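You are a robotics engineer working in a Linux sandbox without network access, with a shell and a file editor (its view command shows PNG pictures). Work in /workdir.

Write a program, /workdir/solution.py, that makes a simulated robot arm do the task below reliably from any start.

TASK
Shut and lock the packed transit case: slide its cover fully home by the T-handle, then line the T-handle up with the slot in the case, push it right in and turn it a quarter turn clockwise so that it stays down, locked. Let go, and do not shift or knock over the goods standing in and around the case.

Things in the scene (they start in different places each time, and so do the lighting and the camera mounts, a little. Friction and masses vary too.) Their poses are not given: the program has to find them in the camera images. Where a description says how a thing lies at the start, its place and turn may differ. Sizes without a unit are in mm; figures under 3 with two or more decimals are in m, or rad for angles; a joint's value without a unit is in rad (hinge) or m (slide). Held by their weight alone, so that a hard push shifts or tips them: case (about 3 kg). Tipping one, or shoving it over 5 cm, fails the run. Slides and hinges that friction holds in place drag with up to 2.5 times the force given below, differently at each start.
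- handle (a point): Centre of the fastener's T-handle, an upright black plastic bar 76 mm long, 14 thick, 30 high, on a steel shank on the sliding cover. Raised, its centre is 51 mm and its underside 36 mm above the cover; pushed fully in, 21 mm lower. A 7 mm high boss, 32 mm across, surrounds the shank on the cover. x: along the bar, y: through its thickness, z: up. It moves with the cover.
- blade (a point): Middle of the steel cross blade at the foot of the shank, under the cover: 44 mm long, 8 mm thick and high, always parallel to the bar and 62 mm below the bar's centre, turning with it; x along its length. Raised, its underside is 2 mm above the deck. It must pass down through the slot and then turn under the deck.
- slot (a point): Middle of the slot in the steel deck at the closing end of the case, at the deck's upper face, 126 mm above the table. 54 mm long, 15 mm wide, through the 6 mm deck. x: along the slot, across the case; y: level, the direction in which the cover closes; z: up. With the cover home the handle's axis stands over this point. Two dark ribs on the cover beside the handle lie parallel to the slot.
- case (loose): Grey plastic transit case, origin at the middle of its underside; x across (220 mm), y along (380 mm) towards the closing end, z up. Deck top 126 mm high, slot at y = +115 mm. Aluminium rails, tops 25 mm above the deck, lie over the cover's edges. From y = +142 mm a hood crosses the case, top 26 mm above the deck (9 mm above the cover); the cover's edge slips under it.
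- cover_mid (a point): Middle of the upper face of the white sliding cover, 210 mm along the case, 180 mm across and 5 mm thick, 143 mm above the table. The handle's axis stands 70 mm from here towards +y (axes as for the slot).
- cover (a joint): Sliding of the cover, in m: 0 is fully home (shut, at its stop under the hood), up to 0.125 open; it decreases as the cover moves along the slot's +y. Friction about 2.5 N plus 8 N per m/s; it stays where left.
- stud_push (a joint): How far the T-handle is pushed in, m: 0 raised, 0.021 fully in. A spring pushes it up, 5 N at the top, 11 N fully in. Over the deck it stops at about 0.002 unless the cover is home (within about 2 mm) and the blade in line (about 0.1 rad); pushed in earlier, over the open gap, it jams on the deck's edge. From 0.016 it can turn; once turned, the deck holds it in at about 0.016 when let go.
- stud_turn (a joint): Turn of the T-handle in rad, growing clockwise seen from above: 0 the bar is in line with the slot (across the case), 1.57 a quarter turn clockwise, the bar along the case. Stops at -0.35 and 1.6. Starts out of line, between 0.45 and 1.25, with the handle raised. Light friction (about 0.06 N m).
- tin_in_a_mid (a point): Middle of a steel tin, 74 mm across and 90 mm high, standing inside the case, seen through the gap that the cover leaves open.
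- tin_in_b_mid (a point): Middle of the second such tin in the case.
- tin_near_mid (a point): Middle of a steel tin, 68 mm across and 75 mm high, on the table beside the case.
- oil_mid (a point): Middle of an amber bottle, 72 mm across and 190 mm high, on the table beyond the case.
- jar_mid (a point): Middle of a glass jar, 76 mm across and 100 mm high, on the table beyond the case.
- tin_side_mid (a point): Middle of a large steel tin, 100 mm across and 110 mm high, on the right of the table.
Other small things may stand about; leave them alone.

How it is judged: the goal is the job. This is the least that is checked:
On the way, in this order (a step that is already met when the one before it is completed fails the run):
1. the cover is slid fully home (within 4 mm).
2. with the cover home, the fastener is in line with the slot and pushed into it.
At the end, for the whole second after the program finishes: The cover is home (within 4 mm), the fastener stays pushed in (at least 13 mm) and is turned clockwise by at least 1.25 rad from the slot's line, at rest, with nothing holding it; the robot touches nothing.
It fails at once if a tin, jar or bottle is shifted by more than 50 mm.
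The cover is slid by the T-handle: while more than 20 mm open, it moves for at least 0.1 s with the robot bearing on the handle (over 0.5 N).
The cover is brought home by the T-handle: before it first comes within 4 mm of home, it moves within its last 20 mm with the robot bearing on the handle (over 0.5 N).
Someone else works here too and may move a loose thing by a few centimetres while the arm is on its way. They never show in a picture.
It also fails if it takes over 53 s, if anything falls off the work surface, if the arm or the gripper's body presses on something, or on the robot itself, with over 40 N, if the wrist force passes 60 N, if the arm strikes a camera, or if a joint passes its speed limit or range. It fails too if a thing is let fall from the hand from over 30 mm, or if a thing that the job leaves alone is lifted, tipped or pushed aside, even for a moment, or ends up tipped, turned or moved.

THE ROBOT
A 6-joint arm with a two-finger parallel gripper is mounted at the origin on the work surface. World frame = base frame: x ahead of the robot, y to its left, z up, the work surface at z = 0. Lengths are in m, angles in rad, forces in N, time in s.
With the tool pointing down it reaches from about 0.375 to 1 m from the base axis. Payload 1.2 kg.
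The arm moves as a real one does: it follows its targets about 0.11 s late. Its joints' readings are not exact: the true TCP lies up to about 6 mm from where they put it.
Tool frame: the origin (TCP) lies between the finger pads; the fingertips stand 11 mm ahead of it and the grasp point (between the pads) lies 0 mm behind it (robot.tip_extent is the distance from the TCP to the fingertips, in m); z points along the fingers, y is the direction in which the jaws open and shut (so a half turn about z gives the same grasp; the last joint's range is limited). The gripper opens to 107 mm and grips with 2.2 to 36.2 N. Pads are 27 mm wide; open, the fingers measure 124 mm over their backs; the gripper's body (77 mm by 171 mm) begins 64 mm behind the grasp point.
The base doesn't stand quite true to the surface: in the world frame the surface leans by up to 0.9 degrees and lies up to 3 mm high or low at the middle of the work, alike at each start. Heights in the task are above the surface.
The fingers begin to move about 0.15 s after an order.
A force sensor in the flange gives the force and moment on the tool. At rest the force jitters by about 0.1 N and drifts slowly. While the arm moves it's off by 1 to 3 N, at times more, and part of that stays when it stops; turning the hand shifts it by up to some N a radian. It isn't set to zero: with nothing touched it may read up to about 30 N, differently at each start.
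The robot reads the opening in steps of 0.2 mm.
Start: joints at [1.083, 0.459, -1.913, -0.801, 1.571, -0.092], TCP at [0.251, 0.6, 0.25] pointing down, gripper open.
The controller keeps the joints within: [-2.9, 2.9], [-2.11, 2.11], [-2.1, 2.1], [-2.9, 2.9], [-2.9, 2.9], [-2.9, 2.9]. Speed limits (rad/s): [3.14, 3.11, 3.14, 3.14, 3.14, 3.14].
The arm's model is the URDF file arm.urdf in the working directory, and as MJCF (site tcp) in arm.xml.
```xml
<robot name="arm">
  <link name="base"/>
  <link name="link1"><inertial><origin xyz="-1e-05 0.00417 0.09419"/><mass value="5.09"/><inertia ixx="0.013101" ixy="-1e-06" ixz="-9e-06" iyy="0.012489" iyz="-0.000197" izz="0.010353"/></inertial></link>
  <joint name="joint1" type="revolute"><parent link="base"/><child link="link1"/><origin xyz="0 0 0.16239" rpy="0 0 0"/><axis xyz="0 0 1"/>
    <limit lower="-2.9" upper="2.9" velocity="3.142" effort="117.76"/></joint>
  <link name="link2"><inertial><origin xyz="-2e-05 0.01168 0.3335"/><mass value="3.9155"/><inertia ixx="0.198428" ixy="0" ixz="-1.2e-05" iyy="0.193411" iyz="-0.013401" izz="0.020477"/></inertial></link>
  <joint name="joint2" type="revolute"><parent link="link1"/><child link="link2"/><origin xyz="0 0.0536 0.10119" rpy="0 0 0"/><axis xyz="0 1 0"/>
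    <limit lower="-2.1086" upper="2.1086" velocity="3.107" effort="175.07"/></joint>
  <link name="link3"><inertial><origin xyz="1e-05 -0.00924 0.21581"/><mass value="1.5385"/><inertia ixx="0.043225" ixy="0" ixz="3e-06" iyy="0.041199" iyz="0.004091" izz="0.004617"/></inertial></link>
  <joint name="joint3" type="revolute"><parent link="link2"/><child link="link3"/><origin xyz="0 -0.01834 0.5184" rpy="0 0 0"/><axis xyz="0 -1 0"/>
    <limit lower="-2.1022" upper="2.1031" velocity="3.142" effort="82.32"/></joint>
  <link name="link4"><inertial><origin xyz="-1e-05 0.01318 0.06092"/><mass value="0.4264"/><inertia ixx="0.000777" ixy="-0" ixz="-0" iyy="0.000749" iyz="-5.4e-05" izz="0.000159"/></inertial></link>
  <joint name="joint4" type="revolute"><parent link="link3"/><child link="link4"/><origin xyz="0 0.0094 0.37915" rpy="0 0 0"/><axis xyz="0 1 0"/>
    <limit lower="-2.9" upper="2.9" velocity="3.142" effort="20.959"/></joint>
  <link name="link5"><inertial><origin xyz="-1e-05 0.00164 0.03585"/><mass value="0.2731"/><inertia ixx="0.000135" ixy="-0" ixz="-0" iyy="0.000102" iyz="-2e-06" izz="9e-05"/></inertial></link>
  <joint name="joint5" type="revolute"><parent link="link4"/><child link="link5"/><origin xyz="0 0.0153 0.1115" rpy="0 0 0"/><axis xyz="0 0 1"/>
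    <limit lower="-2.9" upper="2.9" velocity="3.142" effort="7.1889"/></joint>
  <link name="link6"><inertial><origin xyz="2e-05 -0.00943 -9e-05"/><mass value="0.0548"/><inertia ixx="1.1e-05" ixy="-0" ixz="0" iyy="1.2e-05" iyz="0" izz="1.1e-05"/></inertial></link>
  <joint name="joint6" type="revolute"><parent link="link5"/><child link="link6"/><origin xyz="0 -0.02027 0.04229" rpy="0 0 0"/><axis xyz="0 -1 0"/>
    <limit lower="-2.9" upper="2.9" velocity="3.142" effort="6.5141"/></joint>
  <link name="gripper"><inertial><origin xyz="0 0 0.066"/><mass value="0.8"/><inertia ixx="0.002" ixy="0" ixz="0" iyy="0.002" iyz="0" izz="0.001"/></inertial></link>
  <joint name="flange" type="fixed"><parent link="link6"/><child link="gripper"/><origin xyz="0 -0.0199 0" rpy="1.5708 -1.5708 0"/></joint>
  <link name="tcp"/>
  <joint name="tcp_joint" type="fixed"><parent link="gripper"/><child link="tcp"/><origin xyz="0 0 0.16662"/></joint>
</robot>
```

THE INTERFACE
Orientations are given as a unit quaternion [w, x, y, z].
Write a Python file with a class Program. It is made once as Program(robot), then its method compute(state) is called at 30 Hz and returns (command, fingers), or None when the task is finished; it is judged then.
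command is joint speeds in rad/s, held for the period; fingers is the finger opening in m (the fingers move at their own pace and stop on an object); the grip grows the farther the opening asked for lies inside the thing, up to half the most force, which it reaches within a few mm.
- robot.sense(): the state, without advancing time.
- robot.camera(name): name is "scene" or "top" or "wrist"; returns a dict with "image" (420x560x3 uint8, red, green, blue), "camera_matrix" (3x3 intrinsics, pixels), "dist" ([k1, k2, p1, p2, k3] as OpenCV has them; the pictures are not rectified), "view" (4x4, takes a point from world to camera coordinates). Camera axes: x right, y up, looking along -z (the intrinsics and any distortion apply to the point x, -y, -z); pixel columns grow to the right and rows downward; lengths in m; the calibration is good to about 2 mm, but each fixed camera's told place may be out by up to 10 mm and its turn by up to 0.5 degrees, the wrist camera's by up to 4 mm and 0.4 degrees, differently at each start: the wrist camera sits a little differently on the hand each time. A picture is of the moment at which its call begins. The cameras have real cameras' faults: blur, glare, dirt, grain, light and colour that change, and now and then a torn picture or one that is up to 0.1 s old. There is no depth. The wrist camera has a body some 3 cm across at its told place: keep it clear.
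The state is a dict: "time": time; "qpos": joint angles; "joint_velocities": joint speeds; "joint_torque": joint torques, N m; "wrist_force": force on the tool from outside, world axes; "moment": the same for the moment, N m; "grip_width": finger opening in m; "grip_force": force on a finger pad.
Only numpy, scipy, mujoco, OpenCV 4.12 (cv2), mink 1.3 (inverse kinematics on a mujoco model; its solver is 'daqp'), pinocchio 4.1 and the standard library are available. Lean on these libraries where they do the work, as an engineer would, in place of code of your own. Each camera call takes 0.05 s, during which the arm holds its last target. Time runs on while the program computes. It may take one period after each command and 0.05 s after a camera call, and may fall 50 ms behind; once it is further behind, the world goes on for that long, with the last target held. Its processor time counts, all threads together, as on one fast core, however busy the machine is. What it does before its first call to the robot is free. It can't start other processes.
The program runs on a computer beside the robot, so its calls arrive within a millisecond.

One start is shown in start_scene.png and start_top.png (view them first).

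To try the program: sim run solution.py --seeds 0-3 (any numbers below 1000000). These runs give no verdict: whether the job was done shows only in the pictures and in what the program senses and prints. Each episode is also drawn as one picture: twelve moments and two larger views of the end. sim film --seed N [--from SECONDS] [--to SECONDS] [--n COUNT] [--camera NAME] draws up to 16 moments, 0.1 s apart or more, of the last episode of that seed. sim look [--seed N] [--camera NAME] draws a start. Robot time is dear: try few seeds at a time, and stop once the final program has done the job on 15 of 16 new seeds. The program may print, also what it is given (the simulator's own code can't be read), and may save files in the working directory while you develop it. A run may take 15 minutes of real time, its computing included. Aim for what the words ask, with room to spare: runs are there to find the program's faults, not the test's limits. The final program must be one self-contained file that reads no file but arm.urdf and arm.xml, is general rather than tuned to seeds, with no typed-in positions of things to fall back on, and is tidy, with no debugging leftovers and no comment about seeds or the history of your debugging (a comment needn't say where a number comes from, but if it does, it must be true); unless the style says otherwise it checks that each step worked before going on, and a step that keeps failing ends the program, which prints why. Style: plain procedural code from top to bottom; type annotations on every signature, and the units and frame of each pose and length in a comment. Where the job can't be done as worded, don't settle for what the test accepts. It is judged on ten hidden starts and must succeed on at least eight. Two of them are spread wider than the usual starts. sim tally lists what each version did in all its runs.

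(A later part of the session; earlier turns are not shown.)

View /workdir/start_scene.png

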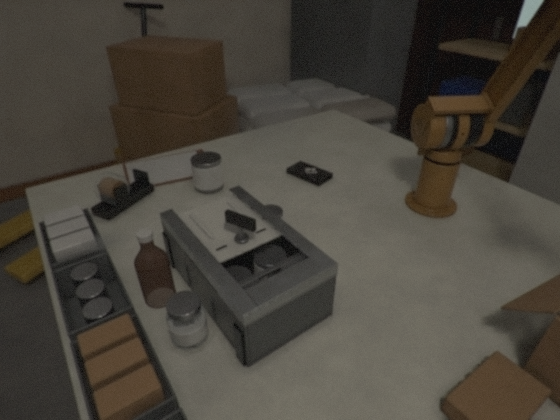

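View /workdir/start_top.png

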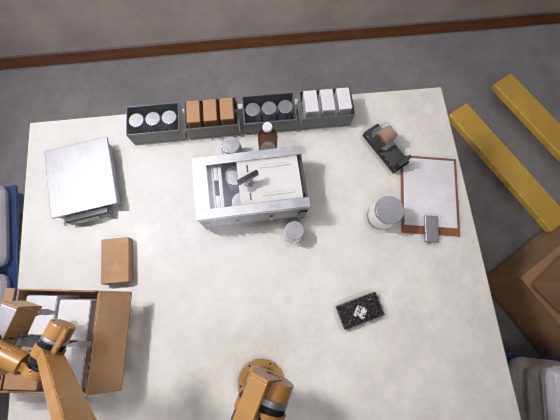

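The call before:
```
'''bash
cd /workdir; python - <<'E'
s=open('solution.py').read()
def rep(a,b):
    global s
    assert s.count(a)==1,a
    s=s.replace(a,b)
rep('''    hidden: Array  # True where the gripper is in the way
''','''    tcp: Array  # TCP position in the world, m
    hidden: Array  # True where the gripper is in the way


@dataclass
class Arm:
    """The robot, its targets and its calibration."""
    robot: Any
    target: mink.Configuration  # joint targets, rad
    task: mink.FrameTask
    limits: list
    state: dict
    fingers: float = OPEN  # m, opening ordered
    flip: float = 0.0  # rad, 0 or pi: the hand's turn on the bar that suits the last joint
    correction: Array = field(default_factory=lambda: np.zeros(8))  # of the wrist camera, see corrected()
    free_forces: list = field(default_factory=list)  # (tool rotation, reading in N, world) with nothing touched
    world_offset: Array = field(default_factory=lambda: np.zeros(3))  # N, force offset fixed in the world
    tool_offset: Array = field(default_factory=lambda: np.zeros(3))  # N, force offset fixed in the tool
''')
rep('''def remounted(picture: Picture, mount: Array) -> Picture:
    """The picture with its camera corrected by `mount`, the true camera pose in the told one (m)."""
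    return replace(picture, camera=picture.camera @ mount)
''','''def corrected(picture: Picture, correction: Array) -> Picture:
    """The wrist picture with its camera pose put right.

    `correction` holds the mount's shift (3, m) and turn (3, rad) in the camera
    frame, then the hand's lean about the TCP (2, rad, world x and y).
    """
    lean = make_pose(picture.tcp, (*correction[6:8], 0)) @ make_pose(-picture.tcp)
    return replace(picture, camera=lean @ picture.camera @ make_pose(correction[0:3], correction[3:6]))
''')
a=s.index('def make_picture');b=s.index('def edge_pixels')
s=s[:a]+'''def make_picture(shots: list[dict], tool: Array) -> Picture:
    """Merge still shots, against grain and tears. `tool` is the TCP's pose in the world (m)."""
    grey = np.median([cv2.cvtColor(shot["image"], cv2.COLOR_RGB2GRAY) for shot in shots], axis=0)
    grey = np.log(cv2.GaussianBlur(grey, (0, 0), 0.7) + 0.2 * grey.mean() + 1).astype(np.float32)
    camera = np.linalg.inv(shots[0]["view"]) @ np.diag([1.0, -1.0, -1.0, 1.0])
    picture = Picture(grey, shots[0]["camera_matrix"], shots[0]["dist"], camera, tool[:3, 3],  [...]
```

View /workdir/pics/a.png

```text
seed 0: ran (33.25 s, 1.77 s of it while the program computed)
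  peaks (forces smoothed over 0.04 s; joint_speed as a share of its limit): {'wrist_N': 16.26, 'joint_speed': 0.65}
  printed:
    Shut and locked: cover 0.5 mm open, handle 23 mm in, turned 1.56 rad.
    /workdir/data/r1799223159754052218.pkl
seed 0 drawn, picture: /workdir/pics/film_8_0.png
1 run
0.4 n=1 [ 0.6476  0.18   -0.0013] yaw 0.5967 n [0.0032 0.0027] op 0.0822 turn 0.00 push 0.0000 a=0.93 
4.4 n=1 [ 0.6404  0.1806 -0.0005] yaw 0.6148 n [-0.0006  0.0006] op 0.0830 turn 0.00 push 0.0000 a=0.97 
5.6 n=1 [ 0.6423  0.1805 -0.0006] yaw 0.6168 n [-0.0024  0.0034] op 0.0828 turn 0.91 push 0.0000 a=0.93 
5.6 n=2 [ 0.642   0.1836 -0.0009] yaw 0.6152 n [-0.0029  0.0013] op 0.0830 turn 0.91 push 0.0000 a=0.92 [-1.4074 -1.0165 -0.4341  3.1315 -1.5568  0.4566  0.1057 -1.8486]
7.9 n=1 [ 0.6444  0.1836 -0.0006] yaw 0.6080 n [-0.006  -0.0014] op 0.0825 turn 0.91 push 0.0000 a=0.98 
7.9 n=3 [ 0.6434  0.1837 -0.0011] yaw 0.6140 n [-0.0048  0.0006] op 0.0831 turn 0.91 push 0.0000 a=0.94 [-0.5002 -1.4093 -0.5115  2.4092 -1.1068  1.138   2.9983 -3.658 ]
9.2 n=1 [ 0.643   0.1831 -0.0012] yaw 0.6146 n [-0.0064  0.0056] op 0.0835 turn 0.91 push 0.0000 a=0.95 
9.2 n=4 [ 0.6429  0.1832 -0.0011] yaw 0.6138 n [-0.0038  0.0048] op 0.0833 turn 0.91 push 0.0000 a=0.92 [-0.8698 -1.9227 -0.6094  1.1008 -0.3162  2.1121  2.7549 -2.7761]
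10.9 n=1 [ 0.6406  0.1878 -0.0069] yaw 0.6138 n [-0.0058 -0.0007] op 0.0859 turn 0.87 push 0.0000 a=0.88 
10.9 n=5 [ 0.6421  0.1827 -0.0011] yaw 0.6123 n [-0.0015  0.0088] op 0.0835 turn 0.87 push 0.0000 a=0.89 [-1.2361 -2.0767 -0.8126  1.0043  0.654   4.1078  2.1673 -0.3595]
31.7 n=1 [ 0.6424  0.1831 -0.0014] yaw 0.6119 n [-0.0014  0.0088] op 0.0005 turn 1.57 push 0.0154 a=1.00 
bar 4.4 [ 0.6404  0.1806 -0.0005] yaw 0.6148 n [-0.0006  0.0006] op 0.0830 turn 0.91 push 0.0050 0.6
bar 9.2 [ 0.6429  0.1832 -0.0011] yaw 0.6138 n [-0.0038  0.0048] op 0.0833 turn 0.87 push -0.0020 0.55
bar 31.7 [ 0.6424  0.1831 -0.0014] yaw 0.6119 n [-0.0014  0.0088] op 0.0005 turn 1.56 push 0.0230 0.66
13.01 grip_handle/ease         op   83.5 tu  0.87 pu   0.0 F [ 0.1 -0.1  0.1] Mz -0.08 w 24.1 g 0 pos [642.1 182.7  -1.1] lag [ 0.1 -0.   0.1]
13.11 grip_handle/ease         op   83.5 tu  0.87 pu   0.0 F [ 0.1  0.1 -0.1] Mz -0.08 w 24.1 g 0 pos [642.1 182.7  -1.1] lag [ 0.1 -0.   0.1]
13.21 grip_handle/ease         op   83.5 tu  0.87 pu   0.0 F [-0.9 -0.6  0.6] Mz -0.21 w 14.4 g 19 pos [642.1 182.7  -1.1] lag [ 0.1 -0.1  0.1]
13.31 grip_handle/ease         op   83.5 tu  0.87 pu   0.0 F [-0.4 -0.2  0. ] Mz -0.20 w 14.4 g 17 pos [642.1 182.7  -1.1] lag [ 0.1 -0.1  0.1]
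13.41 grip_handle/ease         op   83.5 tu  0.87 pu   0.0 F [-0.7 -0.4  0. ] Mz -0.20 w 14.4 g 17 pos [642.1 182.7  -1.1] lag [ 0.1 -0.1  0.1]
13.51 grip_handle/ease         op   83.5 tu  0.87 pu   0.0 F [-0.5 -0.3  0.1] Mz -0.21 w 14.4 g 17 pos [642.1 182.7  -1.1] lag [ 0.1 -0.1  0.1]
13.61 grip_handle/ease         op   83.5 tu  0.87 pu   0.0 F [-0.4 -0.2  0.2] Mz -0.20 w 14.4 g 17 pos [642.1 182.7  -1.1] lag [ 0.1 -0.1  0.1]
13.71 grip_handle/ease         op   83.5 tu  0.87 pu   0.0 F [-0.5 -0.3  0.2] Mz -0.20 w 14.4 g 17 pos [642.1 182.7  -1.1] lag [ 0.1 -0.1  0.1]
13.81 grip_handle/ease         op   83.5 tu  0.87 pu   0.0 F [-0.7 -0.1  0.1] Mz -0.21 w 14.4 g 17 pos [642.1 182.7  -1.1] lag [ 0.1 -0.1  0.1]
13.91 grip_handle/ease         op   83.5 tu  0.87 pu   0.0 F [-0.5 -0.2  0.3] Mz -0.20 w 14.4 g 17 pos [642.1 182.7  -1.1] lag [ 0.1 -0.1  0.1]
14.01 slide_home/drive         op   82.9 tu  0.87 pu   0.0 F [-0.6 -0.1  0.1] Mz -0.21 w 14.4 g 17 pos [642.1 182.7  -1.1] lag [ 0.1 -0.7  0.1]
14.11 slide_home/drive         op   80.5 tu  0.87 pu   0.0 F [-0.6 -1.3 -0.6] Mz -0.19 w 14.4 g 17 pos [642.1 182.7  -1.1] lag [ 0.1 -3.1  0.1]
14.21 slide_home/drive         op   76.4 tu  0.87 pu   0.0 F [ 0.4 -6.3 -2.8] Mz -0.17 w 14.4 g 17 pos [642.1 182.7  -1.2] lag [ 0.  -6.7  0.2]
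14.31 slide_home/drive         op   71.9 tu  0.87 pu   0.0 F [ 0.3 -5.9 -2.1] Mz -0.17 w 14.4 g 17 pos [642.1 182.7  -1.2] lag [ 0.  -8.1  0.3]
14.41 slide_home/drive         op   67.4 tu  0.87 pu   0.0 F [ 0.4 -6.4 -2.2] Mz -0.18 w 14.4 g 17 pos [642.1 182.7  -1.3] lag [ 0.1 -8.3  0.4]
14.51 slide_home/drive         op   62.9 tu  0.87 pu   0.0 F [ 0.3 -5.9 -1.5] Mz -0.17 w 14.4 g 17 pos [642.1 182.7  -1.3] lag [ 0.1 -8.2  0.4]
14.61 slide_home/drive         op   58.4 tu  0.87 pu   0.0 F [-0.  -6.3 -1.7] Mz -0.18 w 14.4 g 17 pos [642.1 182.7  -1.4] lag [ 0.1 -8.2  0.4]
14.71 slide_home/drive         op   53.9 tu  0.87 pu   0.0 F [ 0.  -6.  -1.7] Mz -0.17 w 14.4 g 17 pos [642.1 182.7  -1.4] lag [ 0.2 -8.2  0.5]
14.81 slide_home/drive         op   49.4 tu  0.87 pu   0.0 F [ 0.4 -6.  -1. ] Mz -0.18 w 14.4 g 17 pos [642.1 182.7  -1.4] lag [ 0.2 -8.2  0.5]
14.91 slide_home/drive         op   44.9 tu  0.87 pu   0.0 F [-0.3 -6.1 -1.7] Mz -0.16 w 14.4 g 17 pos [642.1 182.7  -1.4] lag [ 0.2 -8.2  0.5]
15.01 slide_home/drive         op   40.4 tu  0.87 pu   0.0 F [-0.3 -5.9 -1.4] Mz -0.17 w 14.4 g 17 pos [642.1 182.7  -1.4] lag [ 0.3 -8.3  0.6]
15.11 slide_home/drive         op   35.9 tu  0.87 pu   0.0 F [ 0.1 -5.8 -1.1] Mz -0.17 w 14.4 g 17 pos [642.1 182.7  -1.4] lag [ 0.3 -8.3  0.6]
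15.21 slide_home/drive         op   31.4 tu  0.87 pu   0.0 F [-0.1 -6.1 -1.1] Mz -0.18 w 14.4 g 17 pos [642.1 182.7  -1.4] lag [ 0.3 -8.3  0.6]
15.31 slide_home/drive         op   26.9 tu  0.87 pu   0.0 F [ 0.  -6.  -1.5] Mz -0.17 w 14.4 g 17 pos [642.1 182.7  -1.4] lag [ 0.4 -8.3  0.6]
15.41 slide_home/drive         op   22.4 tu  0.87 pu   0.0 F [ 0.1 -6.3 -1. ] Mz -0.17 w 14.4 g 17 pos [642.1 182.7  -1.4] lag [ 0.4 -8.3  0.6]
15.51 slide_home/drive         op   17.9 tu  0.87 pu   0.0 F [ 0.1 -6.1 -1.2] Mz -0.17 w 14.4 g 17 pos [642.1 182.7  -1.4] lag [ 0.4 -8.3  0.6]
15.61 slide_home/drive         op   13.4 tu  0.87 pu   0.0 F [ 0.6 -6.3 -1.1] Mz -0.17 w 14.4 g 17 pos [642.1 182.7  -1.4] lag [ 0.5 -8.2  0.7]
15.71 slide_home/drive         op    9.7 tu  0.87 pu   0.0 F [ 1.1 -6.1 -0.6] Mz -0.17 w 14.4 g 17 pos [642.1 182.7  -1.4] lag [ 0.5 -7.5  0.7]
15.81 slide_home/drive         op    8.0 tu  0.87 pu   0.0 F [ 0.4 -5.8 -1.1] Mz -0.17 w 14.4 g 17 pos [642.1 182.7  -1.4] lag [ 0.5 -5.1  0.7]
15.91 slide_home/drive         op    7.8 tu  0.87 pu   0.0 F [ 0.7 -5.  -1.2] Mz -0.18 w 14.4 g 17 pos [642.1 182.7  -1.4] lag [ 0.5 -2.7  0.7]
16.01 slide_home/drive         op    7.3 tu  0.87 pu   0.0 F [ 0.6 -5.3 -0.9] Mz -0.18 w 14.4 g 17 pos [642.1 182.7  -1.4] lag [ 0.5 -2.6  0.7]
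16.11 slide_home/drive         op    6.5 tu  0.87 pu   0.0 F [ 0.4 -5.5 -1. ] Mz -0.17 w 14.4 g 17 pos [642.1 182.7  -1.4] lag [ 0.5 -3.   0.7]
16.21 slide_home/drive         op    5.7 tu  0.87 pu   0.0 F [ 0.4 -5.6 -1.1] Mz -0.17 w 14.4 g 17 pos [642.1 182.7  -1.4] lag [ 0.5 -3.2  0.7]
16.31 slide_home/drive         op    4.9 tu  0.87 pu   0.0 F [ 0.3 -5.8 -0.8] Mz -0.17 w 14.4 g 17 pos [642.1 182.7  -1.4] lag [ 0.5 -3.2  0.7]
16.41 slide_home/drive         op    4.2 tu  0.87 pu   0.0 F [ 0.3 -5.6 -0.8] Mz -0.17 w 14.4 g 17 pos [642.1 182.7  -1.4] lag [ 0.5 -3.   0.7]
16.51 slide_home/drive         op    4.0 tu  0.87 pu   0.0 F [ 0.7 -5.5 -1. ] Mz -0.18 w 14.4 g 17 pos [642.1 182.7  -1.4] lag [ 0.5 -2.5  0.7]
16.61 slide_home/press_home    op    3.9 tu  0.87 pu   0.0 F [ 0.8 -5.6 -1.2] Mz -0.18 w 14.4 g 17 pos [642.1 182.7  -1.4] lag [ 0.5 -2.2  0.7]
16.71 slide_home/press_home    op    3.6 tu  0.87 pu   0.0 F [ 0.8 -5.6 -0.9] Mz -0.18 w 14.4 g 17 pos [642.1 182.7  -1.4] lag [ 0.6 -2.4  0.7]
16.81 slide_home/press_home    op    3.2 tu  0.87 pu   0.0 F [ 0.6 -5.3 -1.1] Mz -0.17 w 14.4 g 17 pos [642.1 182.7  -1.4] lag [ 0.6 -2.6  0.7]
16.91 slide_home/press_home    op    2.8 tu  0.87 pu   0.0 F [ 0.8 -5.9 -0.9] Mz -0.17 w 14.4 g 17 pos [642.1 182.7  -1.4] lag [ 0.6 -2.6  0.7]
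17.01 slide_home/press_home    op    2.4 tu  0.87 pu   0.0 F [ 0.6 -6.  -0.9] Mz -0.16 w 14.4 g 17 pos [642.1 182.7  -1.4] lag [ 0.6 -2.6  0.7]
17.11 slide_home/press_home    op    2.0 tu  0.87 pu   0.0 F [ 0.6 -5.6 -0.6] Mz -0.17 w 14.4 g 17 pos [642.1 182.7  -1.4] lag [ 0.6 -2.6  0.7]
17.21 slide_home/press_home    op    1.6 tu  0.87 pu   0.0 F [ 0.7 -5.8 -1. ] Mz -0.17 w 14.4 g 17 pos [642.1 182.7  -1.4] lag [ 0.6 -2.6  0.7]
17.31 slide_home/press_home    op    1.2 tu  0.87 pu   0.0 F [ 0.4 -5.7 -1. ] Mz -0.17 w 14.4 g 17 pos [642.1 182.7  -1.4] lag [ 0.6 -2.6  0.7]
17.41 slide_home/press_home    op    0.8 tu  0.87 pu   0.0 F [ 0.6 -6.  -1.1] Mz -0.17 w 14.4 g 17 pos [642.1 182.7  -1.4] lag [ 0.6 -2.6  0.7]
17.51 slide_home/press_home    op    0.4 tu  0.87 pu   0.0 F [ 0.2 -6.1 -1.1] Mz -0.17 w 14.4 g 17 pos [642.1 182.7  -1.4] lag [ 0.6 -2.6  0.7]
17.61 slide_home/press_home    op    0.0 tu  0.87 pu   0.0 F [ 0.3 -5.5 -1.2] Mz -0.17 w 14.4 g 17 pos [642.1 182.7  -1.4] lag [ 0.6 -2.6  0.7]
17.71 slide_home/press_home    op   -0.4 tu  0.87 pu   0.0 F [ 0.1 -5.8 -1.3] Mz -0.17 w 14.4 g 17 pos [642.1 182.7  -1.4] lag [ 0.6 -2.6  0.7]
17.81 slide_home/press_home    op   -0.8 tu  0.87 pu   0.0 F [ 0.4 -5.5 -1.2] Mz -0.17 w 14.4 g 17 pos [642.1 182.7  -1.4] lag [ 0.6 -2.6  0.7]
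17.91 slide_home/press_home    op   -1.2 tu  0.87 pu   0.0 F [ 0.4 -5.5 -1.2] Mz -0.17 w 14.4 g 17 pos [642.1 182.7  -1.4] lag [ 0.6 -2.6  0.7]
18.01 slide_home/press_home    op   -1.6 tu  0.87 pu   0.0 F [ 0.5 -5.7 -0.8] Mz -0.16 w 14.4 g 17 pos [642.1 182.7  -1.4] lag [ 0.6 -2.6  0.7]
18.11 slide_home/press_home    op   -2.0 tu  0.87 pu   0.0 F [ 0.7 -5.7 -0.9] Mz -0.17 w 14.4 g 17 pos [642.1 182.7  -1.4] lag [ 0.6 -2.6  0.7]
18.21 slide_home/press_home    op   -2.4 tu  0.87 pu   0.0 F [ 0.3 -5.5 -1.1] Mz -0.17 w 14.4 g 17 pos [642.1 182.7  -1.4] lag [ 0.6 -2.6  0.7]
18.31 slide_home/press_home    op   -2.8 tu  0.87 pu   0.0 F [ 0.4 -5.9 -0.7] Mz -0.17 w 14.4 g 17 pos [642.1 182.7  -1.4] lag [ 0.6 -2.6  0.7]
18.41 slide_home/press_home    op   -3.2 tu  0.87 pu   0.0 F [ 0.7 -7.4 -1.3] Mz -0.17 w 14.4 g 17 pos [642.1 182.7  -1.4] lag [ 0.6 -2.9  0.7]
18.51 slide_home/press_home    op   -3.6 tu  0.87 pu   0.0 F [ 0.7 -7.9 -1.3] Mz -0.15 w 14.4 g 17 pos [642.1 182.7  -1.4] lag [ 0.6 -3.2  0.7]
18.61 slide_home/press_home    op   -4.0 tu  0.87 pu   0.0 F [ 0.6 -8.9 -1.5] Mz -0.15 w 14.4 g 17 pos [642.1 182.7  -1.4] lag [ 0.6 -3.6  0.8]
18.71 slide_home/press_home    op    0.0 tu  0.87 pu   0.0 F [ 0.9 -9.4 -1.5] Mz -0.19 w 14.4 g 18 pos [639.8 186.   -1.5] lag [ 0.5 -3.5  0.7]
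18.81 slide_home/press_home    op    0.0 tu  0.87 pu   0.0 F [ 1.1 -9.9 -2.1] Mz -0.18 w 14.4 g 18 pos [640.1 185.5  -1.5] lag [ 0.5 -2.9  0.8]
18.91 slide_home/press_home    op    0.0 tu  0.87 pu   0.0 F [ 1.1 -9.7 -2.3] Mz -0.18 w 14.4 g 18 pos [640.5 185.   -1.6] lag [ 0.5 -2.2  0.9]
19.01 slide_home/press_home    op    0.0 tu  0.87 pu   0.0 F [ 1.  -8.2 -2.3] Mz -0.18 w 14.4 g 18 pos [640.8 184.5  -1.6] lag [ 0.5 -1.7  0.9]
19.11 push_in/drive            op    0.0 tu  0.87 pu   0.0 F [ 1.  -7.3 -1.7] Mz -0.19 w 14.4 g 18 pos [641.1 184.1  -1.6] lag [ 0.5 -1.3  1. ]
19.21 push_in/drive            op    0.0 tu  0.83 pu   0.0 F [ 0.9 -6.2 -1.6] Mz -0.20 w 14.4 g 18 pos [641.3 183.8  -1.7] lag [ 0.5 -1.   1. ]
19.31 push_in/drive            op    0.0 tu  0.77 pu   0.0 F [ 0.4 -5.5 -1.6] Mz -0.21 w 14.4 g 18 pos [641.5 183.5  -1.7] lag [ 0.5 -0.7  1. ]
19.41 push_in/drive            op    0.0 tu  0.69 pu   0.0 F [ 0.7 -5.2 -1.6] Mz -0.24 w 14.4 g 18 pos [641.7 183.3  -1.7] lag [ 0.5 -0.5  1. ]
19.51 push_in/drive            op    0.0 tu  0.61 pu   0.0 F [ 0.9 -5.  -1.2] Mz -0.24 w 14.4 g 18 pos [641.8 183.1  -1.7] lag [ 0.5 -0.2  1. ]
19.61 push_in/drive            op    0.0 tu  0.53 pu   0.0 F [ 1.6 -4.  -1.6] Mz -0.25 w 14.4 g 18 pos [642.  182.9  -1.7] lag [ 0.5 -0.   1. ]
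19.71 push_in/drive            op    0.0 tu  0.45 pu   0.0 F [ 1.  -3.9 -1.1] Mz -0.27 w 14.4 g 18 pos [642.1 182.8  -1.7] lag [0.5 0.1 1. ]
19.81 push_in/drive            op    0.0 tu  0.37 pu   0.0 F [ 1.4 -3.7 -1.4] Mz -0.26 w 14.4 g 18 pos [642.2 182.6  -1.7] lag [0.5 0.3 1. ]
19.91 push_in/drive            op    0.0 tu  0.29 pu   0.0 F [ 1.3 -3.4 -1. ] Mz -0.28 w 14.4 g 18 pos [642.2 182.5  -1.7] lag [0.5 0.4 1. ]
20.01 push_in/drive            op    0.0 tu  0.21 pu   0.0 F [ 1.6 -2.7 -1.4] Mz -0.29 w 14.4 g 18 pos [642.3 182.4  -1.7] lag [0.5 0.5 1. ]
20.11 push_in/drive            op    0.0 tu  0.13 pu   0.0 F [ 1.6 -3.4 -1. ] Mz -0.28 w 14.4 g 18 pos [642.4 182.4  -1.7] lag [0.5 0.6 1. ]
20.21 push_in/drive            op    0.0 tu  0.05 pu   0.0 F [ 1.3 -2.2 -0.8] Mz -0.30 w 14.4 g 18 pos [642.4 182.3  -1.7] lag [0.5 0.7 1. ]
20.31 push_in/drive            op    0.0 tu  0.01 pu   0.0 F [ 1.6 -1.7 -1. ] Mz -0.31 w 14.4 g 18 pos [642.4 182.3  -1.7] lag [0.5 0.8 1. ]
20.41 push_in/press_home       op   -0.1 tu  0.00 pu   0.0 F [ 1.4 -1.2 -0.7] Mz -0.30 w 14.4 g 18 pos [642.4 182.3  -1.7] lag [0.5 0.7 1. ]
20.51 push_in/press_home       op   -0.3 tu  0.00 pu   0.0 F [ 1.6 -1.3 -0.8] Mz -0.30 w 14.4 g 18 pos [642.5 182.3  -1.7] lag [0.5 0.5 1. ]
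20.61 push_in/press_home       op   -0.6 tu  0.00 pu   0.0 F [ 1.8 -1.1 -0.4] Mz -0.31 w 14.4 g 18 pos [642.5 182.3  -1.7] lag [0.5 0.1 1. ]
20.71 push_in/press_home       op   -1.0 tu  0.00 pu   0.0 F [ 1.9 -0.9  0.2] Mz -0.31 w 14.4 g 18 pos [642.5 182.3  -1.7] lag [ 0.5 -0.3  1. ]
20.81 push_in/press_home       op   -1.4 tu  0.00 pu   0.0 F [ 1.2 -0.8  1.6] Mz -0.31 w 14.4 g 18 pos [642.5 182.3  -1.7] lag [ 0.5 -0.7  0.9]
20.91 push_in/press_home       op   -1.8 tu  0.00 pu   0.0 F [ 1.2 -1.1  2.5] Mz -0.30 w 14.4 g 18 pos [642.5 182.3  -1.6] lag [ 0.5 -1.   0.9]
21.01 push_in/press_home       op   -2.2 tu  0.00 pu   0.0 F [ 1.2 -2.1  2.8] Mz -0.29 w 14.4 g 18 pos [642.5 182.3  -1.5] lag [ 0.5 -1.4  0.8]
21.11 push_in/press_home       op   -2.6 tu  0.00 pu   0.0 F [ 1.3 -3.9  2.8] Mz -0.29 w 14.4 g 18 pos [642.5 182.3  -1.4] lag [ 0.5 -1.7  0.7]
21.21 push_in/press_home       op   -3.0 tu  0.00 pu   0.0 F [ 1.5 -5.5  2.3] Mz -0.28 w 14.4 g 18 pos [642.5 182.3  -1.3] lag [ 0.5 -2.   0.6]
21.31 push_in/press_home       op   -3.4 tu  0.00 pu   0.0 F [ 1.6 -6.5  1.9] Mz -0.28 w 14.4 g 18 pos [642.5 182.3  -1.3] lag [ 0.5 -2.3  0.6]
21.41 push_in/press_home       op   -3.8 tu  0.00 pu   0.0 F [ 2.6 -7.2  1.7] Mz -0.28 w 14.4 g 18 pos [642.6 182.3  -1.3] lag [ 0.5 -2.6  0.5]
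21.51 push_in/press_home       op   -4.2 tu  0.00 pu   0.0 F [ 2.7 -8.2  1.1] Mz -0.27 w 14.4 g 18 pos [642.6 182.4  -1.3] lag [ 0.4 -3.   0.5]
21.61 push_in/press_home       op    0.0 tu  0.00 pu   0.0 F [ 2.9 -9.1  0.7] Mz -0.27 w 14.4 g 18 pos [640.3 186.   -1.3] lag [ 0.3 -3.   0.5]
21.71 push_in/press_home       op    0.0 tu  0.00 pu   0.0 F [ 2.9 -9.5  0.8] Mz -0.28 w 14.2 g 18 pos [640.7 185.5  -1.3] lag [ 0.2 -2.3  0.5]
21.81 push_in/press_home       op    0.0 tu  0.00 pu   0.0 F [ 1.4 -9.   1.9] Mz -0.29 w 14.2 g 18 pos [641.1 185.   -1.3] lag [ 0.2 -1.7  0.5]
21.91 push_in/press_home       op    0.0 tu  0.00 pu   0.0 F [ 1.1 -7.8  2.7] Mz -0.28 w 14.2 g 18 pos [641.4 184.6  -1.2] lag [ 0.2 -1.3  0.4]
22.01 push_in/drive            op    0.0 tu  0.00 pu   0.1 F [ 1.  -6.6  2.9] Mz -0.28 w 14.2 g 18 pos [641.7 184.2  -1.1] lag [ 0.2 -0.9  0.4]
22.11 push_in/drive            op    0.0 tu  0.00 pu   0.7 F [ 0.8 -5.8  3. ] Mz -0.29 w 14.2 g 18 pos [641.9 184.   -1.1] lag [ 0.2 -0.6  1. ]
22.21 push_in/drive            op    0.0 tu  0.00 pu   1.9 F [ 0.3 -5.   4.5] Mz -0.29 w 14.2 g 18 pos [642.  183.7  -1.1] lag [ 0.2 -0.4  2.1]
22.31 push_in/drive            op    0.0 tu  0.00 pu   3.4 F [-1.4 -4.3  5.1] Mz -0.29 w 14.2 g 18 pos [642.2 183.5  -1.1] lag [ 0.3 -0.2  2.7]
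22.41 push_in/drive            op    0.0 tu  0.00 pu   4.9 F [-1.4 -3.7  5.7] Mz -0.29 w 14.2 g 18 pos [642.3 183.4  -1.1] lag [ 0.3 -0.   2.7]
22.51 push_in/drive            op    0.0 tu  0.00 pu   6.4 F [-1.7 -3.1  6.4] Mz -0.30 w 14.2 g 18 pos [642.4 183.2  -1.1] lag [0.3 0.1 2.6]
22.61 push_in/drive            op    0.0 tu  0.00 pu   7.9 F [-2.5 -2.7  6.8] Mz -0.29 w 14.2 g 18 pos [642.4 183.1  -1.1] lag [0.4 0.2 2.7]
22.71 push_in/drive            op    0.0 tu  0.00 pu   9.4 F [-2.  -2.8  7.1] Mz -0.30 w 14.2 g 18 pos [642.4 183.   -1.1] lag [0.5 0.3 2.7]
22.81 push_in/drive            op    0.0 tu  0.00 pu  10.9 F [-2.4 -2.1  7.6] Mz -0.30 w 14.2 g 18 pos [642.4 182.9  -1.1] lag [0.5 0.4 2.8]
22.91 push_in/drive            op    0.0 tu  0.00 pu  12.4 F [-2.4 -1.7  8.3] Mz -0.31 w 14.2 g 18 pos [642.3 182.8  -1.1] lag [0.6 0.4 2.9]
23.01 push_in/drive            op    0.0 tu  0.00 pu  13.9 F [-2.8 -1.7  8.7] Mz -0.30 w 14.2 g 18 pos [642.3 182.8  -1.1] lag [0.7 0.4 3. ]
23.11 push_in/drive            op    0.0 tu  0.00 pu  15.4 F [-2.9 -2.   9.1] Mz -0.30 w 14.2 g 18 pos [642.2 182.6  -1.1] lag [0.8 0.5 3.1]
23.21 push_in/drive            op    0.0 tu  0.00 pu  16.5 F [-2.8 -1.4  9.3] Mz -0.31 w 14.2 g 18 pos [642.1 182.6  -1.1] lag [0.9 0.5 2.9]
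23.31 push_in/drive            op    0.0 tu  0.00 pu  17.0 F [-2.6 -1.3  9.6] Mz -0.31 w 14.2 g 18 pos [642.1 182.5  -1.1] lag [1.  0.5 2.1]
23.41 push_in/drive            op    0.0 tu  0.00 pu  17.1 F [-2.5 -1.4  9.8] Mz -0.30 w 14.2 g 18 pos [642.  182.5  -1.1] lag [1.  0.5 1.6]
23.51 push_in/drive            op    0.0 tu  0.00 pu  17.5 F [-2.4 -1.5 10. ] Mz -0.31 w 14.2 g 18 pos [641.9 182.4  -1.1] lag [1.1 0.5 1.8]
23.61 push_in/drive            op    0.0 tu  0.00 pu  18.0 F [-2.2 -1.6  9.8] Mz -0.30 w 14.2 g 18 pos [641.9 182.4  -1.1] lag [1.2 0.5 2.2]
23.71 push_in/drive            op    0.0 tu  0.00 pu  18.5 F [-2.4 -1.6 10. ] Mz -0.30 w 14.2 g 18 pos [641.8 182.3  -1.1] lag [1.3 0.5 2.3]
23.81 push_in/drive            op    0.0 tu  0.00 pu  19.0 F [-2.1 -1.5 10.2] Mz -0.30 w 14.2 g 18 pos [641.8 182.3  -1.1] lag [1.3 0.5 2.4]
23.91 push_in/drive            op    0.0 tu  0.00 pu  19.5 F [-2.  -1.7 10.2] Mz -0.31 w 14.2 g 18 pos [641.8 182.3  -1.1] lag [1.3 0.5 2.4]
24.01 push_in/drive            op    0.0 tu  0.00 pu  20.0 F [-2.3 -1.3 10.4] Mz -0.30 w 14.2 g 18 pos [641.7 182.2  -1.1] lag [1.4 0.5 2.5]
24.11 push_in/drive            op    0.0 tu  0.00 pu  20.5 F [-1.8 -1.4 10.5] Mz -0.30 w 14.2 g 18 pos [641.7 182.2  -1.1] lag [1.4 0.5 2.5]
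24.21 push_in/drive            op    0.0 tu  0.00 pu  21.0 F [-1.9 -1.5 10.5] Mz -0.31 w 14.2 g 18 pos [641.7 182.2  -1.1] lag [1.4 0.5 2.5]
24.31 push_in/drive            op    0.0 tu  0.00 pu  21.5 F [-2.1 -1.6 10.7] Mz -0.30 w 14.2 g 18 pos [641.6 182.2  -1.1] lag [1.5 0.5 2.6]
24.41 push_in/drive            op    0.0 tu  0.00 pu  22.0 F [-2.  -1.4 11.1] Mz -0.30 w 14.2 g 18 pos [641.6 182.1  -1.1] lag [1.5 0.5 2.6]
24.51 push_in/drive            op    0.0 tu  0.00 pu  22.5 F [-2.2 -1.5 11.3] Mz -0.30 w 14.2 g 18 pos [641.6 182.1  -1.1] lag [1.5 0.5 2.7]
24.61 push_in/drive            op    0.0 tu  0.00 pu  23.0 F [-1.6 -1.2 11.5] Mz -0.29 w 14.2 g 18 pos [641.5 182.1  -1.1] lag [1.6 0.6 2.7]
24.71 push_in/drive            op    0.0 tu  0.00 pu  23.5 F [-2.2 -1.1 11.4] Mz -0.30 w 14.2 g 18 pos [641.5 182.1  -1.1] lag [1.6 0.5 2.8]
24.81 turn_to_lock/drive       op    0.0 tu  0.00 pu  23.7 F [-4.2 -0.3 15.4] Mz -0.31 w 14.2 g 18 pos [641.4 182.   -1.1] lag [1.9 0.5 2.8]
24.91 turn_to_lock/drive       op    0.0 tu  0.00 pu  23.4 F [-4.3 -0.3 16. ] Mz -0.31 w 13.9 g 18 pos [641.2 181.9  -1.1] lag [2.1 0.5 2.5]
25.01 turn_to_lock/drive       op    0.0 tu  0.00 pu  22.8 F [-4.  -0.3 16.4] Mz -0.30 w 13.9 g 18 pos [641.1 181.8  -1.1] lag [2.3 0.5 1.9]
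25.11 turn_to_lock/drive       op    0.0 tu  0.00 pu  22.3 F [-2.3 -0.7 13.1] Mz -0.30 w 13.9 g 18 pos [641.  181.7  -1.1] lag [2.4 0.5 1.5]
25.21 turn_to_lock/drive       op    0.0 tu  0.01 pu  22.2 F [-0.2 -0.9 11.5] Mz -0.30 w 13.9 g 18 pos [641.  181.7  -1.1] lag [2.3 0.5 1.5]
25.31 turn_to_lock/drive       op    0.0 tu  0.05 pu  22.2 F [-0.5 -0.8 11.6] Mz -0.19 w 13.9 g 18 pos [641.  181.7  -1.1] lag [2.2 0.5 1.6]
25.41 turn_to_lock/drive       op    0.0 tu  0.13 pu  22.2 F [-0.  -0.8 11.2] Mz -0.01 w 13.9 g 18 pos [641.  181.7  -1.1] lag [2.2 0.5 1.6]
25.51 turn_to_lock/drive       op    0.0 tu  0.21 pu  22.2 F [-0.4 -1.5 11.4] Mz -0.01 w 13.9 g 18 pos [641.  181.7  -1.1] lag [2.2 0.5 1.6]
25.61 turn_to_lock/drive       op    0.0 tu  0.29 pu  22.2 F [-0.  -1.5 11. ] Mz -0.01 w 13.9 g 18 pos [641.  181.7  -1.1] lag [2.2 0.4 1.6]
25.71 turn_to_lock/drive       op    0.0 tu  0.37 pu  22.2 F [-0.5 -0.7 11.4] Mz 0.01 w 13.9 g 18 pos [641.  181.7  -1.1] lag [2.2 0.4 1.6]
25.81 turn_to_lock/drive       op    0.0 tu  0.45 pu  22.2 F [-0.3 -1.2 11.2] Mz 0.01 w 13.9 g 18 pos [641.  181.7  -1.1] lag [2.2 0.4 1.6]
25.91 turn_to_lock/drive       op    0.0 tu  0.53 pu  22.2 F [ 0.1 -1.2 11.4] Mz 0.03 w 13.9 g 18 pos [641.  181.7  -1.1] lag [2.2 0.3 1.6]
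26.01 turn_to_lock/drive       op    0.0 tu  0.61 pu  22.2 F [-0.4 -1.2 11.5] Mz 0.03 w 13.9 g 18 pos [641.  181.7  -1.1] lag [2.2 0.3 1.6]
26.11 turn_to_lock/drive       op    0.0 tu  0.69 pu  22.2 F [-0.2 -1.9 11.6] Mz 0.04 w 13.9 g 18 pos [641.  181.6  -1.1] lag [2.1 0.3 1.6]
26.21 turn_to_lock/drive       op    0.0 tu  0.77 pu  22.2 F [-0.6 -1.5 10.7] Mz 0.05 w 13.9 g 18 pos [641.  181.6  -1.1] lag [2.1 0.3 1.6]
26.31 turn_to_lock/drive       op    0.0 tu  0.85 pu  22.2 F [-0.3 -1.5 10.9] Mz 0.06 w 13.9 g 18 pos [641.  181.6  -1.1] lag [2.1 0.2 1.6]
26.41 turn_to_lock/drive       op    0.0 tu  0.93 pu  22.2 F [-0.4 -1.7 11.1] Mz 0.07 w 13.9 g 18 pos [641.  181.6  -1.1] lag [2.1 0.2 1.6]
26.51 turn_to_lock/drive       op    0.0 tu  1.01 pu  22.2 F [-0.2 -1.2 11.4] Mz 0.08 w 13.9 g 18 pos [641.  181.6  -1.1] lag [2.1 0.2 1.5]
26.61 turn_to_lock/drive       op    0.0 tu  1.09 pu  22.2 F [-0.5 -1.3 11.5] Mz 0.09 w 13.9 g 18 pos [641.  181.6  -1.1] lag [2.  0.2 1.5]
26.71 turn_to_lock/drive       op    0.0 tu  1.17 pu  22.2 F [-0.6 -1.3 11. ] Mz 0.10 w 13.9 g 18 pos [641.  181.6  -1.1] lag [2.  0.2 1.5]
26.81 turn_to_lock/drive       op    0.0 tu  1.25 pu  22.2 F [-1.  -1.5 11. ] Mz 0.10 w 13.9 g 18 pos [641.1 181.6  -1.1] lag [2.  0.2 1.5]
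26.91 turn_to_lock/drive       op    0.0 tu  1.33 pu  22.2 F [-0.4 -1.  10.9] Mz 0.13 w 13.9 g 18 pos [641.  181.6  -1.1] lag [1.9 0.2 1.5]
27.01 turn_to_lock/drive       op    0.0 tu  1.41 pu  22.2 F [-0.9 -1.9 11.4] Mz 0.14 w 13.9 g 18 pos [641.1 181.5  -1.1] lag [1.9 0.2 1.4]
27.11 turn_to_lock/drive       op    0.0 tu  1.49 pu  22.2 F [-0.3 -1.7 11.4] Mz 0.15 w 13.9 g 18 pos [641.1 181.5  -1.1] lag [1.9 0.2 1.4]
27.21 turn_to_lock/drive       op    0.0 tu  1.55 pu  22.2 F [-1.9 -1.3 12.3] Mz 0.15 w 13.9 g 18 pos [641.1 181.5  -1.1] lag [1.9 0.2 1.4]
27.31 turn_to_lock/drive       op    0.0 tu  1.57 pu  22.2 F [-1.6 -1.9 11.5] Mz 0.14 w 13.9 g 18 pos [641.1 181.5  -1.1] lag [1.8 0.2 1.4]
27.41 turn_to_lock/ease        op    0.0 tu  1.57 pu  22.2 F [-2.1 -1.7 12.5] Mz 0.14 w 13.9 g 18 pos [641.1 181.5  -1.1] lag [1.8 0.2 1.4]
27.51 turn_to_lock/ease        op    0.0 tu  1.57 pu  22.2 F [-1.5 -1.5 12.5] Mz 0.15 w 13.9 g 18 pos [641.  181.4  -1.1] lag [1.9 0.2 1.4]
27.61 turn_to_lock/ease        op    0.0 tu  1.57 pu  22.2 F [-1.8 -1.5 12.2] Mz 0.15 w 13.9 g 18 pos [641.  181.4  -1.1] lag [1.9 0.2 1.4]
27.71 turn_to_lock/follow_handle op    0.0 tu  1.57 pu  21.6 F [-1.6 -1.4 11.9] Mz 0.14 w 13.9 g 18 pos [641.  181.4  -1.1] lag [1.9 0.2 0.8]
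27.81 turn_to_lock/follow_handle op    0.0 tu  1.57 pu  21.0 F [-0.3 -1.8 11.3] Mz 0.15 w 13.9 g 18 pos [641.  181.4  -1.1] lag [1.8 0.2 0.5]
27.91 turn_to_lock/follow_handle op    0.0 tu  1.57 pu  20.4 F [ 0.3 -2.1 10.8] Mz 0.15 w 13.9 g 18 pos [641.  181.4  -1.1] lag [1.8 0.3 0.4]
28.01 turn_to_lock/follow_handle op    0.0 tu  1.57 pu  19.8 F [ 0.1 -1.9 10.5] Mz 0.15 w 13.9 g 18 pos [641.1 181.4  -1.1] lag [1.8 0.3 0.5]
28.11 turn_to_lock/follow_handle op    0.0 tu  1.57 pu  19.2 F [ 0.4 -1.7 10.2] Mz 0.15 w 13.9 g 18 pos [641.1 181.3  -1.1] lag [1.8 0.3 0.4]
28.21 turn_to_lock/follow_handle op    0.0 tu  1.57 pu  18.6 F [ 0.8 -1.5  9.9] Mz 0.15 w 13.9 g 18 pos [641.1 181.3  -1.1] lag [1.8 0.3 0.4]
28.31 turn_to_lock/follow_handle op    0.0 tu  1.57 pu  18.0 F [ 0.6 -1.7  9.8] Mz 0.15 w 13.9 g 18 pos [641.1 181.3  -1.1] lag [1.8 0.3 0.4]
28.41 turn_to_lock/follow_handle op    0.0 tu  1.57 pu  17.4 F [ 0.9 -1.9  9.7] Mz 0.15 w 13.9 g 18 pos [641.1 181.3  -1.1] lag [1.8 0.3 0.4]
28.51 turn_to_lock/follow_handle op    0.0 tu  1.57 pu  16.8 F [ 0.9 -1.9  9.4] Mz 0.14 w 13.9 g 18 pos [641.1 181.3  -1.1] lag [1.8 0.4 0.4]
28.61 turn_to_lock/follow_handle op    0.0 tu  1.57 pu  16.2 F [ 1.1 -1.8  8.9] Mz 0.14 w 13.9 g 18 pos [641.1 181.2  -1.1] lag [1.8 0.4 0.3]
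28.71 turn_to_lock/follow_handle op    0.0 tu  1.57 pu  15.6 F [ 4.5 -2.3  3.7] Mz 0.15 w 13.9 g 18 pos [641.3 181.3  -1.1] lag [1.6 0.5 0.1]
28.81 let_go/set_fingers       op    0.0 tu  1.57 pu  15.4 F [ 6.1 -2.3  1.8] Mz 0.15 w 13.9 g 18 pos [641.3 181.3  -1.1] lag [ 1.5  0.5 -0.1]
28.91 let_go/set_fingers       op    0.0 tu  1.57 pu  15.4 F [ 6.3 -2.2  0.8] Mz 0.14 w 13.9 g 18 pos [641.3 181.3  -1.1] lag [ 1.5  0.5 -0.1]
29.01 let_go/set_fingers       op    0.0 tu  1.57 pu  15.4 F [ 0.2  0.3 -0.4] Mz 0.01 w 23.8 g 0 pos [641.3 181.3  -1.1] lag [-0.5  1.4 -1.6]
29.11 let_go/set_fingers       op    0.0 tu  1.57 pu  15.4 F [-0.   0.2 -0.1] Mz 0.01 w 43.4 g 0 pos [641.3 181.3  -1.1] lag [-0.9  1.4 -1.9]
29.21 let_go/set_fingers       op    0.0 tu  1.57 pu  15.4 F [ 0.1  0.2 -0.3] Mz 0.01 w 64.4 g 0 pos [641.3 181.3  -1.1] lag [-0.9  1.1 -1.5]
29.31 let_go/set_fingers       op    0.0 tu  1.57 pu  15.4 F [ 0.   0.4 -0.1] Mz 0.01 w 85.2 g 0 pos [641.3 181.3  -1.1] lag [-0.9  0.8 -1.1]
29.41 let_go/set_fingers       op    0.0 tu  1.57 pu  15.4 F [-0.1  0.2 -0.1] Mz 0.01 w 102.9 g 0 pos [641.3 181.3  -1.1] lag [-0.9  0.5 -0.9]
29.51 let_go/set_fingers       op    0.0 tu  1.57 pu  15.4 F [ 0.   0.6 -0.4] Mz 0.01 w 106.2 g 0 pos [641.3 181.3  -1.1] lag [-0.9  0.4 -0.8]
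29.61 let_go/set_fingers       op    0.0 tu  1.57 pu  15.4 F [ 0.2  0.4 -0.5] Mz 0.00 w 106.7 g 0 pos [641.3 181.3  -1.1] lag [-0.9  0.3 -0.7]
```

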